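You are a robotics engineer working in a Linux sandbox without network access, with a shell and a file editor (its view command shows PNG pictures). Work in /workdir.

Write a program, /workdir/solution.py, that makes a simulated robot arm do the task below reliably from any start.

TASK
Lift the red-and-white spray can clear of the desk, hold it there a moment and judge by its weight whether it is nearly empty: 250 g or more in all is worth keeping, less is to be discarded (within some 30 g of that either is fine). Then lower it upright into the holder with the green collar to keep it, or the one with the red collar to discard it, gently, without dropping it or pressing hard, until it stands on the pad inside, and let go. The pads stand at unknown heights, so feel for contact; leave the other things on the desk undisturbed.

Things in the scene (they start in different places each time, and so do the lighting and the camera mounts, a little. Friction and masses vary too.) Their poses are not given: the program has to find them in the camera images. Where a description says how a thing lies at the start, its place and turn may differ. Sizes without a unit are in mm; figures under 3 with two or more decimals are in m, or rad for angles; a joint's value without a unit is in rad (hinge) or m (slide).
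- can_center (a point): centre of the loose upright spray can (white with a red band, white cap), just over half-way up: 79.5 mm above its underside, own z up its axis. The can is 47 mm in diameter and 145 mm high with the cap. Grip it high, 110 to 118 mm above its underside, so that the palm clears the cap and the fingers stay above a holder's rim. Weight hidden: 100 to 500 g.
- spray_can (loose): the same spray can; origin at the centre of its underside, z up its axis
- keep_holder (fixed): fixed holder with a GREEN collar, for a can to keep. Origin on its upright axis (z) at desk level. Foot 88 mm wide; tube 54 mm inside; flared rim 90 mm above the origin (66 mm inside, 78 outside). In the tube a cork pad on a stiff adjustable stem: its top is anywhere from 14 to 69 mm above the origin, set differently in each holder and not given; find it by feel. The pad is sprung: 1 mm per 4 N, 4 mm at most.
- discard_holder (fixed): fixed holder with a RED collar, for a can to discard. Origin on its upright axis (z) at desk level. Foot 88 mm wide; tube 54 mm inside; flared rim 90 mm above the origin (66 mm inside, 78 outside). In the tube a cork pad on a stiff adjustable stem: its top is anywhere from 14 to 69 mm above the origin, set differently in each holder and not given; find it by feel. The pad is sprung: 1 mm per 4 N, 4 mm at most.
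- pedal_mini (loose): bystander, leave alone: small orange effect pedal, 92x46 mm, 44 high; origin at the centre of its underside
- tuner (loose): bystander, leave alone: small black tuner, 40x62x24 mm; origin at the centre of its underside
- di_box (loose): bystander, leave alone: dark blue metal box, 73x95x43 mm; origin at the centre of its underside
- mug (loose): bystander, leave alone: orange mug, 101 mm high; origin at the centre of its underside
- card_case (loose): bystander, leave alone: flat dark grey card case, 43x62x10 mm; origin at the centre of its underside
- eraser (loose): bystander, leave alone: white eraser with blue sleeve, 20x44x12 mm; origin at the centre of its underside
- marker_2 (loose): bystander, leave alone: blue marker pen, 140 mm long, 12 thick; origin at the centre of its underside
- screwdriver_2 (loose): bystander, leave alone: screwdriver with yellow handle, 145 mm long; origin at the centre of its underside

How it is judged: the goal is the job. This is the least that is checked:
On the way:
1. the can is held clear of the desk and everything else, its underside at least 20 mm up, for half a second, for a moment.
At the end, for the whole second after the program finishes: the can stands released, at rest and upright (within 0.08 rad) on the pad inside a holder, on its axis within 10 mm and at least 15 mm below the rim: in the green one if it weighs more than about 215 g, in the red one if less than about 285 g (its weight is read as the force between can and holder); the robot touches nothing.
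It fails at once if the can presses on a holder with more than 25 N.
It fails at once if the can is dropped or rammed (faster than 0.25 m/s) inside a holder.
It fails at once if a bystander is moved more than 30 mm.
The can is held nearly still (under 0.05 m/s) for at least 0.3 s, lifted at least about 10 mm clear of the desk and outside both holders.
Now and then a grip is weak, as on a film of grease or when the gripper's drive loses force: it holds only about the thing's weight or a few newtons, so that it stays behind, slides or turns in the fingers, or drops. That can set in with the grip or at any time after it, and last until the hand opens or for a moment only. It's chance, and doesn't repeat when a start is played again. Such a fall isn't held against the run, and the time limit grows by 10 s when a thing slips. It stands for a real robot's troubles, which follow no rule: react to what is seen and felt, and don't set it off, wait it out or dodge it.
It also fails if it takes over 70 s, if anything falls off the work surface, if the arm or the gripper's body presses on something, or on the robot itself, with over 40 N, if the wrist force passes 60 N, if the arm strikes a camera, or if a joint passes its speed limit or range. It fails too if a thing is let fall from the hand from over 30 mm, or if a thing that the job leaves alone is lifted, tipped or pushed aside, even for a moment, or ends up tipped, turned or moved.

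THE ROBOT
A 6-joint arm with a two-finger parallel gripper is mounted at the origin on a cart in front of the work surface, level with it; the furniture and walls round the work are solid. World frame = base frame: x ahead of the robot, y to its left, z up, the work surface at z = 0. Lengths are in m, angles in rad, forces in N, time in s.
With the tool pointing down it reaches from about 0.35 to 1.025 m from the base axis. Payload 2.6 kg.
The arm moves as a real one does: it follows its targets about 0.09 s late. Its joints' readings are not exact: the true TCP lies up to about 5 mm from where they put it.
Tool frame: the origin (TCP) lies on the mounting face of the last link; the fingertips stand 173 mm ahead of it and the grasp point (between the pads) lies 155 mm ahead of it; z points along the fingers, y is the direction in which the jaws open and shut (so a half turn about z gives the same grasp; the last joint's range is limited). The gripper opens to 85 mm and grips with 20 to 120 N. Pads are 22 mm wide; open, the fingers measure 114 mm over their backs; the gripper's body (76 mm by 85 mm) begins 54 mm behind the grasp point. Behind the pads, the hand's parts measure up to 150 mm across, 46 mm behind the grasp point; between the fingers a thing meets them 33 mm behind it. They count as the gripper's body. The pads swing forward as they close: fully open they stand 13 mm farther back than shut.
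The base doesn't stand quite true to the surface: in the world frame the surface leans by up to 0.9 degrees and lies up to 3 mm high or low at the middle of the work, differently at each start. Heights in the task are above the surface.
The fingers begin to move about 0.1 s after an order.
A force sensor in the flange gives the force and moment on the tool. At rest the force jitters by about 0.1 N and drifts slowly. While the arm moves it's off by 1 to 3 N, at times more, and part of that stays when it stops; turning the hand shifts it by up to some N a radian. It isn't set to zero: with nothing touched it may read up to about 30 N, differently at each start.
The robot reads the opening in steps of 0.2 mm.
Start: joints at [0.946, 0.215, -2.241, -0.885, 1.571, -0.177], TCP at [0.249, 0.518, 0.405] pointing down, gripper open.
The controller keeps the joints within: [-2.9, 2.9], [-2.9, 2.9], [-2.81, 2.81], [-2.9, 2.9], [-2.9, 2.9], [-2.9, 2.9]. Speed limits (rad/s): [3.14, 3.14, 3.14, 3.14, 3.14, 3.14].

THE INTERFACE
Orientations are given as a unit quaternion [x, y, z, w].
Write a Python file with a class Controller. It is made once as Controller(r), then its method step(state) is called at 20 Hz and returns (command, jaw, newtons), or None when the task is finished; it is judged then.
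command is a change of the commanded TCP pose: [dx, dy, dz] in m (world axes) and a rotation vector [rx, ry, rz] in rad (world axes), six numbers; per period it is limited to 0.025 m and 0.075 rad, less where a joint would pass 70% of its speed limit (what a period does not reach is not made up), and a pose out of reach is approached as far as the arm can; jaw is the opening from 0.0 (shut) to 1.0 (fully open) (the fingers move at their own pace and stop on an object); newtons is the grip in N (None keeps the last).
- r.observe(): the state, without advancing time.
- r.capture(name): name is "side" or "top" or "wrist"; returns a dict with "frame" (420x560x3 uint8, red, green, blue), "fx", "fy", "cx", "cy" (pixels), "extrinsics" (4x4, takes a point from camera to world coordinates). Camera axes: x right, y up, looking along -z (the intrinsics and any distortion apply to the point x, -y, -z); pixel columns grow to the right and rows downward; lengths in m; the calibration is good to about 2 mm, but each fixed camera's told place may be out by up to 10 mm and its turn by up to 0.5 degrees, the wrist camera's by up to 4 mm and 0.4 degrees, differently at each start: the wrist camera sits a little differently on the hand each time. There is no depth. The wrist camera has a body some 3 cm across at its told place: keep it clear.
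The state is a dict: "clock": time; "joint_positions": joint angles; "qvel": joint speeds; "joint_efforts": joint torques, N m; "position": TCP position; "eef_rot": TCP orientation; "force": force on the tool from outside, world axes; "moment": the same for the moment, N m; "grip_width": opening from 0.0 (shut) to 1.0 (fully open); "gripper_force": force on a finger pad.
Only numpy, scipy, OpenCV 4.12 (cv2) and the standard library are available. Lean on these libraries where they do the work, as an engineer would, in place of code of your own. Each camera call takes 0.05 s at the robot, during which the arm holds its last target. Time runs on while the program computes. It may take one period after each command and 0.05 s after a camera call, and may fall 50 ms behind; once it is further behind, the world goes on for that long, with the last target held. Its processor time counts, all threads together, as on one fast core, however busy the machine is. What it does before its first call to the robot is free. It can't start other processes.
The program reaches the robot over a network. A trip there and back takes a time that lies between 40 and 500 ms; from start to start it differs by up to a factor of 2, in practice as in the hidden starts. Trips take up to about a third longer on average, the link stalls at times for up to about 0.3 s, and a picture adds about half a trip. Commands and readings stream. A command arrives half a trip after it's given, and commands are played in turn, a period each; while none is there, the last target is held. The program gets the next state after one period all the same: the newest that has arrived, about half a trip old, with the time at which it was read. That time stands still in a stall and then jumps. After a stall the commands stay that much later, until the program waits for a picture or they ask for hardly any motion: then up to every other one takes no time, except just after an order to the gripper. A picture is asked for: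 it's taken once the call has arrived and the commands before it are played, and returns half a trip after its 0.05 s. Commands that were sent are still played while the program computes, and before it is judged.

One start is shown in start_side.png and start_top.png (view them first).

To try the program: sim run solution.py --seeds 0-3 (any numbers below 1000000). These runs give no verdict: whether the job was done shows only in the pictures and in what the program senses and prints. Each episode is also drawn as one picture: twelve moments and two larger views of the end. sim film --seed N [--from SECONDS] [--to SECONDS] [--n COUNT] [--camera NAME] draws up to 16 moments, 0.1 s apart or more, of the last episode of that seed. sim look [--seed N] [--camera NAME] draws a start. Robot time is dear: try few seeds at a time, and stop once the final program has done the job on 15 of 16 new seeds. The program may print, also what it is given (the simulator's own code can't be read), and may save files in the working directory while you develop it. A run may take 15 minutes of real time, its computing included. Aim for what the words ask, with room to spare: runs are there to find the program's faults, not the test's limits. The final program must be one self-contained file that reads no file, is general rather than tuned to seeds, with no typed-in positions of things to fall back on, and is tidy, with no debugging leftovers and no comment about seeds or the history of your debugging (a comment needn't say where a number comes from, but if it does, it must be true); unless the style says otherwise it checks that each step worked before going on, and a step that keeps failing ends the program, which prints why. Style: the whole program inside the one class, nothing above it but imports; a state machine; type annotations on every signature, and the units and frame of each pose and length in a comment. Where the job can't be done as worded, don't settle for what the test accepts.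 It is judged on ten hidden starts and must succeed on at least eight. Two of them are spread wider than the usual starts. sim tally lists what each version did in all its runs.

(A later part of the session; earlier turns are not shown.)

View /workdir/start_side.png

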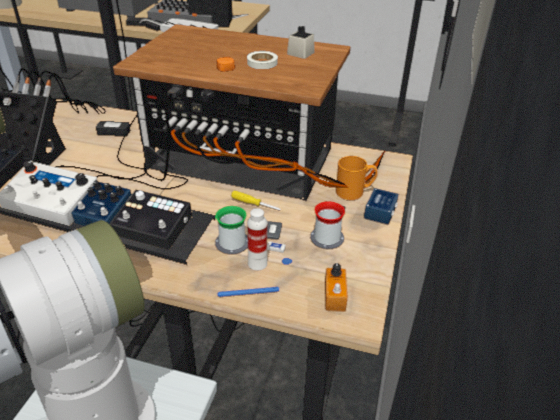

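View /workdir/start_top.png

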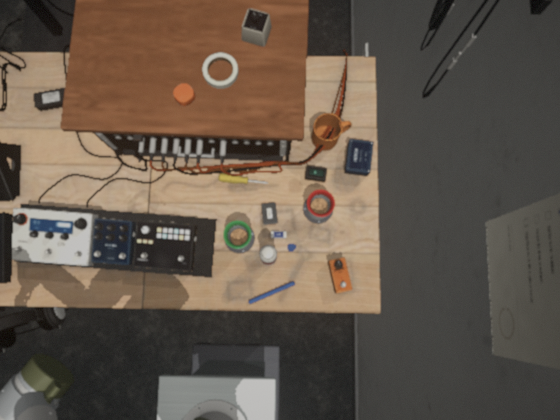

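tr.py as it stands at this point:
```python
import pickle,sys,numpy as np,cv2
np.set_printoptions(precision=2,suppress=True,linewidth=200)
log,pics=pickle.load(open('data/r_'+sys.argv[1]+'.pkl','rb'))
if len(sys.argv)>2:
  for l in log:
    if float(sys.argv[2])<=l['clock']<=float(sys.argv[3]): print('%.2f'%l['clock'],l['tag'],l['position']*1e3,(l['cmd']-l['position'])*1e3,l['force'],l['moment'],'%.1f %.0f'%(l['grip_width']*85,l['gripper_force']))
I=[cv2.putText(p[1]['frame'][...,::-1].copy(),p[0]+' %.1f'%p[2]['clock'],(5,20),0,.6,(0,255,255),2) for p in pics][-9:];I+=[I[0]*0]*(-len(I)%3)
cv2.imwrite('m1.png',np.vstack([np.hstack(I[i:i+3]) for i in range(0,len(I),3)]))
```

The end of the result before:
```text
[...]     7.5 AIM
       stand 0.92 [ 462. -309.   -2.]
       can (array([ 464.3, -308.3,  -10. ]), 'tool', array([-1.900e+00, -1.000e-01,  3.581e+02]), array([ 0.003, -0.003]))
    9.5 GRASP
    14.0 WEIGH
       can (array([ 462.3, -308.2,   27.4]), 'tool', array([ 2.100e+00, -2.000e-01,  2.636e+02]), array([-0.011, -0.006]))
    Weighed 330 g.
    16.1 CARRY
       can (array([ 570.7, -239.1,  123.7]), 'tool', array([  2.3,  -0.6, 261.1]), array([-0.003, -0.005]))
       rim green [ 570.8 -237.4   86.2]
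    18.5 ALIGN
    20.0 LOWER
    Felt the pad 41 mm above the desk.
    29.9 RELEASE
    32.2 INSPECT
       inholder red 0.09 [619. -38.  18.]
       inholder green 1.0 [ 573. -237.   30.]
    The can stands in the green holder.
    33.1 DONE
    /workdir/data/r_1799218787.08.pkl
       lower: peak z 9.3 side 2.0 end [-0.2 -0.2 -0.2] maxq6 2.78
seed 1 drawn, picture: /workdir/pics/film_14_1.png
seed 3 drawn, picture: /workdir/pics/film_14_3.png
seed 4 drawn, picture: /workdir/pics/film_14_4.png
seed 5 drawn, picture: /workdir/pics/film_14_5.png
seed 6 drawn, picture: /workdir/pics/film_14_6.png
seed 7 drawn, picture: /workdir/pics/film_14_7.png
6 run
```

```bash
cd /workdir; python3 tr.py 1799218752.86 17.5 19.5 | cut -c1-130; python3 tr.py 1799218738.69 21.5 35 | awk 'NR%6==0 || NR>195' | cut -c1-130
cat > pl.py <<'E'
import pickle,glob,sys,numpy as np,cv2
O=[]
for fn in sorted(glob.glob('data/r_*'))[int(sys.argv[1]):]:
    log,_=pickle.load(open(fn,'rb'));L=[l for l in log if l['tag'] in('LOWER','RELEASE')]
    if not L: continue
    im=np.full((300,800,3),255,np.uint8);F=np.array([l['force'] for l in L]);F-=F[:6].mean(0);t=np.array([l['clock'] for l in L]);t-=t[0]
    for k in range(-10,15,5):cv2.line(im,(0,190-12*k),(800,190-12*k),(220,220,220))
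    for k,c in enumerate([(0,0,255),(0,160,0),(255,0,0)]):cv2.polylines(im,[np.c_[t*50,190-F[:,k]*12].astype(np.int32)],0,c)
    cv2.putText(im,fn,(5,20),0,.5,(0,0,0));O.append(im)
O+=[O[0]*0]*(len(O)%2);cv2.imwrite('m2.png',np.vstack([np.hstack(O[i:i+2]) for i in range(0,len(O),2)]))
E
python3 pl.py 4
```

View /workdir/m2.png

View /workdir/pics/film_14_1.png

```text
17.51 PUT_BACK [444.21 -41.85 286.82] [ -2.04   0.66 -14.46] [-0.21 -0.09 -4.16] [-0.05  0.01  0.  ] 45.7 64
17.56 PUT_BACK [444.01 -41.8  284.07] [ -1.83   0.62 -13.59] [-0.74 -0.04 -4.25] [-0.06  0.06  0.01] 45.7 64
17.61 PUT_BACK [443.6  -41.63 281.13] [ -1.43   0.44 -12.21] [-0.59 -0.33 -4.41] [-0.02  0.06  0.01] 45.7 64
17.66 PUT_BACK [443.27 -41.55 278.37] [ -1.1    0.37 -10.64] [-0.23 -0.5  -4.87] [-0.05  0.07 -0.  ] 45.7 64
17.71 PUT_BACK [443.06 -41.47 275.82] [-0.89  0.28 -8.85] [-0.83 -0.08 -5.06] [-0.04  0.07  0.01] 45.7 64
17.76 PUT_BACK [442.9  -41.43 273.48] [-0.73  0.24 -6.78] [-0.07 -0.58 -4.81] [-0.05  0.05 -0.  ] 45.7 64
17.81 PUT_BACK [442.79 -41.39 271.37] [-0.61  0.21 -4.67] [-0.56 -0.43 -4.11] [-0.04  0.05  0.01] 45.7 64
17.86 PUT_BACK [442.68 -41.35 269.55] [-0.51  0.17 -2.85] [-1.27 -0.53 -4.56] [-0.05  0.07  0.01] 45.7 64
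17.91 PUT_BACK [442.6  -41.34 268.09] [-0.43  0.16 -1.39] [-1.04  0.07 -4.98] [-0.06  0.06  0.  ] 45.7 64
17.96 PUT_BACK [442.53 -41.31 267.03] [-0.35  0.13 -0.33] [-0.7  -0.25 -5.21] [-0.04  0.06  0.01] 45.7 64
18.01 PUT_BACK [442.47 -41.3  266.45] [-0.29  0.11  0.25] [-0.74 -0.69 -5.27] [-0.06  0.07  0.  ] 45.7 64
18.06 PUT_BACK [442.45 -41.27 266.38] [-0.27  0.09  0.32] [-1.   -0.65 -4.59] [-0.06  0.08  0.  ] 45.7 64
18.11 PUT_BACK [442.47 -41.26 266.6 ] [-0.29  0.07  0.1 ] [-0.46 -0.42 -4.55] [-0.06  0.06 -0.  ] 45.7 64
18.16 PUT_BACK [442.48 -41.26 266.65] [-0.3   0.08  0.05] [-0.56 -0.47 -5.05] [-0.06  0.04  0.  ] 45.7 64
18.21 PUT_BACK [442.42 -41.26 266.57] [ 0.    0.   -0.45] [-0.92 -1.04 -4.68] [-0.06  0.06 -0.  ] 45.7 64
18.26 PUT_BACK [442.41 -41.23 266.61] [ 0.01 -0.03 -0.94] [-0.48 -0.89 -4.68] [-0.06  0.06 -0.  ] 45.7 64
18.31 PUT_BACK [442.38 -41.24 266.58] [ 0.03 -0.02 -1.36] [-0.52 -0.91 -5.02] [-0.07  0.06  0.  ] 45.7 64
18.36 PUT_BACK [442.37 -41.22 266.57] [ 0.05 -0.04 -1.79] [-0.41 -1.14 -5.18] [-0.08  0.05 -0.01] 45.7 64
18.41 PUT_BACK [442.38 -41.08 266.58] [ 0.04 -0.18 -2.26] [-0.7  -1.11 -4.44] [-0.06  0.05 -0.01] 45.7 64
18.46 PUT_BACK [442.39 -41.01 266.74] [ 0.03 -0.26 -2.86] [-1.23 -0.79 -4.53] [-0.06  0.08  0.01] 45.7 64
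18.51 PUT_BACK [442.52 -40.99 266.71] [-0.1  -0.27 -3.29] [-0.3  -1.   -4.38] [-0.06  0.04  0.  ] 45.7 64
18.56 PUT_BACK [442.46 -40.99 266.14] [-0.04 -0.27 -3.16] [-1.48 -0.91 -4.73] [-0.06  0.08  0.  ] 45.7 64
18.61 PUT_BACK [442.46 -40.97 265.52] [-0.04 -0.29 -2.99] [-1.23 -0.84 -5.  ] [-0.06  0.07  0.  ] 45.7 64
18.66 PUT_BACK [442.48 -40.99 265.04] [-0.07 -0.27 -2.52] [-2.35  0.05 -1.27] [0.04 0.32 0.  ] 45.7 64
18.71 PUT_BACK [442.61 -40.99 265.  ] [-0.19 -0.27 -2.48] [-2.34  0.08  1.45] [ 0.1   0.57 -0.02] 45.7 64
18.76 PUT_BACK [442.73 -41.01 264.94] [-0.31 -0.26 -2.42] [-3.64  1.74  7.72] [ 0.31  0.95 -0.03] 45.7 64
18.81 PUT_BACK [442.86 -41.02 264.91] [-0.45 -0.24 -2.39] [-4.09  1.19 10.84] [ 0.34  1.15 -0.02] 45.7 65
18.86 PUT_BACK [442.95 -41.05 264.89] [-0.54 -0.21 -2.36] [-5.31  1.6  15.28] [ 0.44  1.43 -0.02] 45.7 64
18.91 PUT_BACK [443.03 -41.09 264.88] [-0.62 -0.18 -2.35] [-5.16  1.51 17.11] [ 0.48  1.53 -0.03] 45.7 65
18.96 PUT_BACK [443.03 -41.06 264.87] [-0.61 -0.2  -2.35] [-5.45  1.55 16.47] [ 0.48  1.55 -0.03] 45.7 65
19.01 PUT_BACK [443.03 -41.07 264.87] [-0.61 -0.19 -2.35] [-5.44  1.76 16.54] [ 0.5   1.52 -0.02] 45.7 65
19.06 PUT_BACK [443.03 -41.06 264.87] [-0.62 -0.2  -2.35] [-5.23  1.83 16.31] [ 0.48  1.52 -0.03] 45.7 65
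19.11 PUT_BACK [443.03 -41.07 264.87] [-0.61 -0.19 -2.35] [-5.36  1.69 16.35] [ 0.48  1.53 -0.03] 45.7 65
19.16 PUT_BACK [443.03 -41.06 264.87] [-0.61 -0.2  -2.35] [-5.53  1.83 16.83] [ 0.48  1.52 -0.03] 45.7 65
19.21 PUT_BACK [443.03 -41.07 264.87] [-0.61 -0.2  -2.35] [-5.56  1.82 16.44] [ 0.48  1.53 -0.02] 45.7 65
19.26 PUT_BACK [443.03 -41.06 264.87] [-0.61 -0.2  -2.35] [-5.32  1.78 16.32] [ 0.49  1.52 -0.02] 45.7 65
19.31 PUT_BACK [443.03 -41.06 264.87] [-0.61 -0.2  -2.35] [-5.63  1.76 16.24] [ 0.49  1.53 -0.02] 45.7 65
19.36 PUT_BACK [442.75 -41.09 263.63] [-0.33 -0.17 -1.1 ] [-1.47 -0.26 -2.  ] [-0.04  0.06  0.01] 51.4 0
19.41 PUT_BACK [442.64 -41.11 263.52] [-0.23 -0.15 -0.99] [-1.31 -0.89 -1.7 ] [-0.06  0.07 -0.  ] 58.7 0
19.46 PUT_BACK [442.74 -40.97 263.64] [-0.32 -0.29 -1.12] [-1.08  0.24 -2.02] [-0.03  0.03  0.01] 65.8 0
21.77 ALIGN [ 575.44 -361.88  362.38] [-0.15  0.24 -1.06] [ 0.07  2.12 -4.71] [ 0.   -0.01 -0.03] 45.5 72
22.07 LOWER [ 575.45 -361.51  362.16] [ 0.11 -0.24  0.37] [ 0.49  2.19 -4.82] [-0.   -0.01 -0.03] 45.5 72
22.37 LOWER [ 575.45 -361.52  362.24] [ 0.1  -0.23 -1.95] [ 0.26  2.16 -4.65] [-0.01 -0.01 -0.03] 45.5 72
22.67 LOWER [ 575.4  -361.48  359.92] [ 0.15 -0.27 -2.33] [ 0.2   2.06 -4.8 ] [-0.   -0.01 -0.04] 45.5 72
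22.97 LOWER [ 575.47 -361.55  357.13] [ 0.09 -0.2  -2.24] [ 0.24  2.55 -4.47] [-0.01 -0.01 -0.04] 45.5 72
23.27 LOWER [ 575.48 -361.55  354.42] [ 0.08 -0.2  -2.23] [ 0.54  2.25 -4.59] [-0.01 -0.02 -0.04] 45.5 72
23.57 LOWER [ 575.48 -361.55  351.72] [ 0.07 -0.2  -2.23] [-0.04  2.45 -4.81] [-0.01 -0.02 -0.04] 45.5 72
23.87 LOWER [ 575.48 -361.55  349.02] [ 0.08 -0.2  -2.23] [ 0.24  2.05 -4.59] [-0.   -0.02 -0.03] 45.5 72
24.17 LOWER [ 575.48 -361.55  346.32] [ 0.08 -0.2  -2.23] [-0.09  2.37 -4.52] [ 0.   -0.01 -0.03] 45.5 72
24.47 LOWER [ 575.48 -361.55  343.62] [ 0.07 -0.2  -2.23] [-0.1   2.01 -4.65] [ 0.   -0.02 -0.03] 45.5 72
24.77 LOWER [ 575.48 -361.55  340.92] [ 0.08 -0.2  -2.23] [ 0.6   2.04 -4.65] [-0.   -0.02 -0.03] 45.5 72
25.07 LOWER [ 575.48 -361.55  338.22] [ 0.08 -0.2  -2.23] [ 0.54  1.79 -4.76] [-0.01 -0.02 -0.03] 45.5 72
25.37 LOWER [ 575.48 -361.55  335.52] [ 0.08 -0.2  -2.23] [ 0.24  2.14 -4.86] [-0.01 -0.02 -0.04] 45.5 72
25.67 LOWER [ 575.48 -361.56  332.82] [ 0.08 -0.2  -2.23] [ 0.77  2.12 -4.67] [-0.01 -0.02 -0.03] 45.5 72
25.97 LOWER [ 575.48 -361.56  330.12] [ 0.08 -0.19 -2.23] [ 0.69  2.36 -4.54] [-0.   -0.02 -0.04] 45.5 72
26.27 LOWER [ 575.48 -361.56  327.42] [ 0.08 -0.19 -2.23] [ 0.56  1.89 -4.83] [-0.01 -0.01 -0.04] 45.5 72
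26.57 LOWER [ 575.47 -361.55  324.71] [ 0.08 -0.2  -2.23] [ 0.43  2.07 -5.09] [-0.   -0.02 -0.03] 45.5 72
26.87 LOWER [ 575.47 -361.55  322.  ] [ 0.09 -0.2  -2.21] [ 0.33  1.62 -4.39] [ 0.01  0.02 -0.03] 45.5 72
27.17 LOWER [ 575.46 -361.56  319.29] [ 0.09 -0.19 -2.21] [ 0.08  1.74 -4.55] [ 0.02  0.04 -0.02] 45.5 72
27.47 LOWER [ 575.45 -361.56  316.59] [ 0.1  -0.19 -2.2 ] [-0.43  2.01 -4.98] [ 0.03  0.08 -0.03] 45.5 72
27.77 LOWER [ 575.45 -361.56  313.88] [ 0.11 -0.19 -2.2 ] [-0.53  2.46 -4.26] [ 0.05  0.15 -0.03] 45.5 72
28.07 LOWER [ 575.44 -361.57  311.18] [ 0.11 -0.18 -2.19] [-0.17  2.21 -4.37] [ 0.07  0.18 -0.03] 45.5 72
28.37 LOWER [ 575.44 -361.56  308.47] [ 0.11 -0.19 -2.18] [-0.2   1.94 -4.6 ] [ 0.1   0.28 -0.03] 45.5 72
28.67 LOWER [ 575.44 -361.55  305.75] [ 0.12 -0.2  -2.17] [-1.22  2.21 -4.88] [ 0.12  0.34 -0.03] 45.5 72
28.97 LOWER [ 575.43 -361.56  303.05] [ 0.12 -0.19 -2.17] [-1.1   2.66 -4.77] [ 0.16  0.41 -0.04] 45.5 72
29.27 LOWER [ 575.42 -361.57  300.35] [ 0.13 -0.18 -2.17] [-1.64  2.74 -4.37] [ 0.19  0.49 -0.03] 45.5 72
29.57 LOWER [ 575.41 -361.58  297.65] [ 0.1  -0.15 -2.17] [-1.5   2.9  -3.96] [ 0.22  0.57 -0.04] 45.5 72
29.87 LOWER [ 575.38 -361.57  294.97] [ 0.06 -0.14 -2.18] [-2.06  2.87 -3.84] [ 0.23  0.62 -0.03] 45.5 72
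30.17 LOWER [ 575.33 -361.53  292.3 ] [-0.06 -0.13 -2.22] [-2.31  3.01 -4.17] [ 0.24  0.64 -0.04] 45.5 72
30.47 LOWER [ 575.22 -361.42  289.67] [-0.08 -0.17 -2.29] [-1.32  3.46 -4.33] [ 0.22  0.55 -0.04] 45.5 72
30.77 LOWER [ 575.15 -361.34  286.98] [-0.01 -0.25 -2.3 ] [-1.93  3.26 -4.73] [ 0.18  0.45 -0.04] 45.5 72
31.07 LOWER [ 575.13 -361.32  284.24] [ 0.01 -0.27 -2.25] [-1.37  2.84 -4.23] [ 0.16  0.44 -0.03] 45.5 72
31.27 LOWER [ 575.13 -361.31  282.61] [-0.05 -0.26 -2.09] [-3.    3.65 -1.83] [ 0.41  0.76 -0.03] 45.5 72
31.32 LOWER [ 575.14 -361.3   282.3 ] [-0.15 -0.22 -1.89] [-4.    4.33 -0.51] [ 0.54  0.95 -0.02] 45.5 72
31.37 LOWER [ 575.13 -361.32  281.97] [-0.28 -0.12 -1.68] [-4.63  5.05  0.91] [ 0.68  1.12 -0.02] 45.5 72
31.42 LOWER [ 575.14 -361.32  281.65] [-0.29 -0.12 -1.36] [-5.28  5.21  2.61] [ 0.82  1.34 -0.02] 45.5 72
31.47 LOWER [ 575.13 -361.32  281.35] [-0.28 -0.12 -1.05] [-6.34  5.59  3.59] [ 0.93  1.47 -0.03] 45.5 72
31.52 LOWER [ 575.11 -361.31  281.2 ] [-0.26 -0.13 -0.9 ] [-6.48  5.68  4.69] [ 1.01  1.54 -0.02] 45.5 72
31.57 LOWER [ 575.08 -361.26  281.18] [-0.23 -0.18 -0.89] [-6.67  5.59  4.26] [ 1.    1.55 -0.03] 45.5 72
31.62 LOWER [ 575.03 -361.22  281.18] [-0.18 -0.21 -0.88] [-6.38  5.71  4.12] [ 0.95  1.47 -0.04] 45.5 72
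31.67 LOWER [ 575.01 -361.21  281.17] [-0.15 -0.23 -0.88] [-6.3   5.26  3.87] [ 0.92  1.43 -0.04] 45.5 72
31.72 LOWER [ 575.   -361.2   281.17] [-0.15 -0.24 -0.88] [-6.23  5.17  3.85] [ 0.92  1.44 -0.03] 45.5 72
31.77 LOWER [ 575.   -361.2   281.18] [-0.15 -0.24 -0.88] [-5.89  5.23  3.86] [ 0.93  1.43 -0.03] 45.5 72
31.82 LOWER [ 575.   -361.2   281.18] [-0.15 -0.24 -0.88] [-6.24  5.35  4.25] [ 0.92  1.44 -0.04] 45.5 72
31.87 LOWER [ 575.   -361.2   281.18] [-0.15 -0.24 -0.88] [-6.25  5.58  4.16] [ 0.93  1.43 -0.04] 45.5 72
31.92 LOWER [ 575.   -361.2   281.18] [-0.15 -0.24 -0.75] [-6.07  5.53  3.96] [ 0.92  1.44 -0.03] 45.5 72
31.97 LOWER [ 575.   -361.2   281.18] [-0.15 -0.24 -0.43] [-6.18  5.45  4.09] [ 0.93  1.44 -0.04] 45.5 72
32.02 LOWER [ 575.   -361.2   281.17] [-0.15 -0.24 -0.  ] [-6.21  5.62  3.89] [ 0.93  1.43 -0.04] 45.5 72
32.07 LOWER [ 575.   -361.2   281.17] [-0.15 -0.24  0.42] [-6.13  5.33  4.08] [ 0.93  1.44 -0.03] 45.5 72
32.12 LOWER [ 575.   -361.2   281.17] [-0.15 -0.24  0.74] [-6.2   5.45  3.73] [ 0.93  1.44 -0.04] 45.5 72
32.17 LOWER [ 575.   -361.2   281.18] [-0.15 -0.24  0.87] [-6.15  5.76  4.32] [ 0.93  1.44 -0.04] 45.5 72
32.22 LOWER [ 575.   -361.2   281.17] [-0.15 -0.24  0.87] [-6.35  5.37  4.17] [ 0.92  1.43 -0.03] 45.5 72
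32.27 LOWER [ 575.   -361.2   281.18] [-0.15 -0.24  0.87] [-6.31  5.41  4.09] [ 0.93  1.44 -0.03] 45.5 72
32.32 LOWER [ 575.   -361.2   281.18] [-0.15 -0.24  0.87] [-6.59  5.08  4.16] [ 0.93  1.43 -0.04] 45.5 72
32.37 LOWER [ 575.   -361.2   281.18] [-0.15 -0.24  0.87] [-6.04  5.39  3.58] [ 0.93  1.44 -0.04] 45.5 72
32.42 LOWER [ 575.   -361.2   281.18] [-0.15 -0.24  0.87] [-6.34  5.4   4.17] [ 0.93  1.43 -0.04] 45.5 72
32.47 LOWER [ 575.   -361.2   281.18] [-0.15 -0.24  0.87] [-6.29  5.53  4.14] [ 0.93  1.44 -0.04] 45.5 72
32.52 LOWER [ 575.   -361.2   281.18] [-0.15 -0.24  0.87] [-6.52  5.47  3.93] [ 0.93  1.44 -0.03] 45.5 72
32.57 LOWER [ 575.   -361.2   281.17] [-0.15 -0.24  0.87] [-6.19  5.4   4.04] [ 0.93  1.44 -0.03] 45.5 72
32.62 LOWER [ 575.   -361.2   281.17] [-0.15 -0.24  0.87] [-6.46  5.51  3.76] [ 0.92  1.43 -0.03] 45.5 72
32.67 LOWER [ 575.   -361.2   281.18] [-0.15 -0.24  0.87] [-6.26  5.32  4.11] [ 0.92  1.44 -0.04] 45.5 72
32.72 LOWER [ 575.   -361.2   281.18] [-0.15 -0.24  0.87] [-6.38  5.63  4.04] [ 0.93  1.44 -0.03] 45.5 72
32.77 LOWER [ 575.   -361.2   281.17] [-0.15 -0.24  1.  ] [-6.49  5.6   3.92] [ 0.93  1.43 -0.03] 45.5 72
32.82 LOWER [ 575.   -361.2   281.17] [-0.15 -0.24  1.32] [-6.02  5.6   4.23] [ 0.92  1.44 -0.05] 45.5 72
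32.87 LOWER [ 575.   -361.2   281.17] [-0.15 -0.24  1.74] [-5.94  5.58  3.75] [ 0.93  1.44 -0.04] 45.5 72
32.92 LOWER [ 575.   -361.2   281.18] [-0.15 -0.24  2.16] [-6.24  5.2   3.97] [ 0.93  1.44 -0.03] 45.5 72
32.97 LOWER [ 575.   -361.2   281.18] [-0.15 -0.24  2.48] [-6.35  5.21  4.24] [ 0.93  1.44 -0.04] 45.5 72
33.02 LOWER [ 575.   -361.2   281.17] [-0.15 -0.24  2.61] [-6.2   5.08  4.21] [ 0.92  1.44 -0.04] 45.5 72
33.07 LOWER [ 575.   -361.2   281.17] [-0.15 -0.24  2.61] [-6.25  5.66  4.07] [ 0.93  1.44 -0.04] 45.5 72
33.12 LOWER [ 575.   -361.2   281.18] [-0.15 -0.24  2.61] [-6.43  5.53  3.94] [ 0.92  1.43 -0.03] 45.5 72
33.17 LOWER [ 575.   -361.2   281.18] [-0.15 -0.24  2.61] [-6.22  5.22  4.2 ] [ 0.93  1.45 -0.03] 45.5 72
33.22 LOWER [ 575.   -361.2   281.17] [-0.15 -0.24  2.61] [-6.29  5.5   4.02] [ 0.92  1.44 -0.03] 45.5 72
33.27 LOWER [ 575.   -361.2   281.18] [-0.15 -0.24  2.61] [-6.18  5.19  3.65] [ 0.92  1.44 -0.04] 45.5 72
33.32 LOWER [ 575.   -361.2   281.17] [-0.15 -0.24  2.61] [-6.21  5.46  3.65] [ 0.92  1.44 -0.03] 45.5 72
33.37 LOWER [ 575.   -361.2   281.17] [-0.15 -0.24  2.61] [-6.35  5.28  4.09] [ 0.93  1.43 -0.04] 45.5 72
33.42 LOWER [ 575.   -361.2   281.17] [-0.15 -0.24  2.61] [-6.33  5.35  3.94] [ 0.93  1.44 -0.04] 45.5 72
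33.47 LOWER [ 575.   -361.2   281.17] [-0.15 -0.24  2.61] [-6.28  5.44  4.16] [ 0.93  1.44 -0.03] 45.5 72
33.52 LOWER [ 575.   -361.2   281.17] [-0.15 -0.24  2.61] [-6.13  5.39  3.88] [ 0.93  1.44 -0.04] 45.5 72
33.57 LOWER [ 575.   -361.2   281.17] [-0.15 -0.24  2.74] [-6.5   5.41  4.23] [ 0.93  1.43 -0.04] 45.5 72
33.62 LOWER [ 575.   -361.2   281.18] [-0.15 -0.24  3.06] [-6.24  5.27  4.04] [ 0.93  1.45 -0.03] 45.5 72
33.67 LOWER [ 575.   -361.2   281.17] [-0.15 -0.24  3.49] [-6.23  5.31  3.68] [ 0.93  1.44 -0.03] 45.5 72
33.72 LOWER [ 575.   -361.2   281.18] [-0.15 -0.24  3.91] [-5.91  5.28  3.98] [ 0.93  1.44 -0.04] 45.5 72
33.77 LOWER [ 575.   -361.2   281.17] [-0.15 -0.24  4.24] [-6.04  5.45  4.29] [ 0.91  1.42 -0.04] 45.5 72
33.82 LOWER [ 575.02 -361.22  281.15] [-0.17 -0.22  4.39] [-5.39  4.97  3.89] [ 0.75  1.27 -0.03] 45.5 72
33.87 LOWER [ 575.01 -361.24  281.21] [-0.15 -0.2   4.33] [-4.01  3.76  1.62] [ 0.44  0.93 -0.02] 45.5 72
33.92 LOWER [ 574.99 -361.27  281.52] [-0.14 -0.17  4.03] [-3.07  2.8   1.25] [ 0.21  0.68 -0.02] 45.5 72
33.97 LOWER [ 574.97 -361.28  282.07] [-0.11 -0.15  3.47] [-0.85  1.04 -1.16] [-0.15  0.31 -0.02] 45.5 72
34.02 LOWER [ 574.92 -361.23  282.71] [-0.07 -0.21  2.83] [ 0.2   1.04 -3.33] [-0.2   0.01 -0.02] 45.5 72
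34.07 LOWER [ 574.89 -360.97  283.06] [-0.04 -0.47  2.48] [ 0.54  1.29 -4.37] [-0.04 -0.04 -0.03] 45.5 72
34.12 LOWER [ 574.83 -360.83  283.27] [ 0.02 -0.6   2.28] [ 0.13  2.37 -5.  ] [ 0.01 -0.02 -0.03] 45.5 72
34.17 LOWER [ 574.75 -360.96  283.66] [ 0.1  -0.48  1.88] [ 0.43  1.84 -5.28] [-0.02 -0.01 -0.03] 45.5 72
34.22 LOWER [ 574.78 -360.99  284.14] [ 0.08 -0.45  1.4 ] [ 0.03  1.62 -4.88] [-0.02 -0.02 -0.04] 45.5 72
34.27 LOWER [ 574.84 -360.88  284.47] [ 0.02 -0.56  1.07] [ 0.16  2.06 -4.92] [-0.   -0.03 -0.03] 45.5 72
34.32 LOWER [ 574.81 -360.89  284.67] [ 0.05 -0.54  0.87] [ 0.29  1.65 -4.83] [-0.01 -0.01 -0.03] 45.5 72
34.37 RELEASE [ 574.76 -360.98  284.84] [ 0.09 -0.46  0.7 ] [-0.02  1.39 -4.75] [-0.02 -0.01 -0.03] 45.5 72
34.42 RELEASE [ 574.79 -360.93  284.98] [ 0.06 -0.51  0.56] [-0.13  1.94 -4.86] [-0.02 -0.01 -0.03] 45.5 72
34.47 RELEASE [ 574.81 -360.87  285.06] [ 0.04 -0.56  0.48] [-0.05  1.48 -4.68] [-0.01 -0.02 -0.03] 45.5 72
34.52 RELEASE [ 574.78 -360.93  285.12] [ 0.07 -0.51  0.42] [ 0.18  1.79 -4.59] [-0.01 -0.01 -0.02] 45.5 72
34.57 RELEASE [ 574.76 -360.95  285.16] [ 0.09 -0.48  0.38] [-0.17  1.8  -4.56] [-0.02 -0.01 -0.03] 45.5 72
34.62 RELEASE [ 574.79 -360.89  285.16] [ 0.07 -0.55  0.38] [-0.34  2.32 -3.23] [ 0.01  0.01 -0.03] 46.9 1
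34.67 RELEASE [ 574.94 -361.03  285.72] [-0.09 -0.41 -0.18] [-0.28  1.67 -2.13] [-0.01 -0.03 -0.03] 53.8 0
34.72 RELEASE [ 574.95 -361.1   286.08] [-0.09 -0.33 -0.54] [ 0.12  1.72 -2.11] [-0.02 -0.04 -0.03] 60.9 0
34.77 RELEASE [ 574.91 -360.99  285.85] [-0.05 -0.45 -0.31] [ 0.11  1.86 -2.75] [ 0.   -0.03 -0.03] 68.0 0
34.82 RELEASE [ 574.9  -360.99  285.82] [-0.05 -0.45 -0.28] [ 0.26  1.66 -2.79] [-0.01 -0.03 -0.04] 74.9 0
34.87 RELEASE [ 574.93 -361.08  286.03] [-0.07 -0.36 -0.49] [ 0.38  1.9  -2.72] [-0.02 -0.03 -0.03] 81.4 0
34.92 RELEASE [ 574.93 -361.04  285.99] [-0.08 -0.4  -0.45] [ 0.33  1.74 -2.19] [-0.01 -0.03 -0.03] 84.9 0
34.97 RELEASE [ 574.91 -360.98  285.84] [-0.06 -0.46 -0.3 ] [ 0.3   1.72 -2.26] [-0.   -0.02 -0.04] 85.1 0
```

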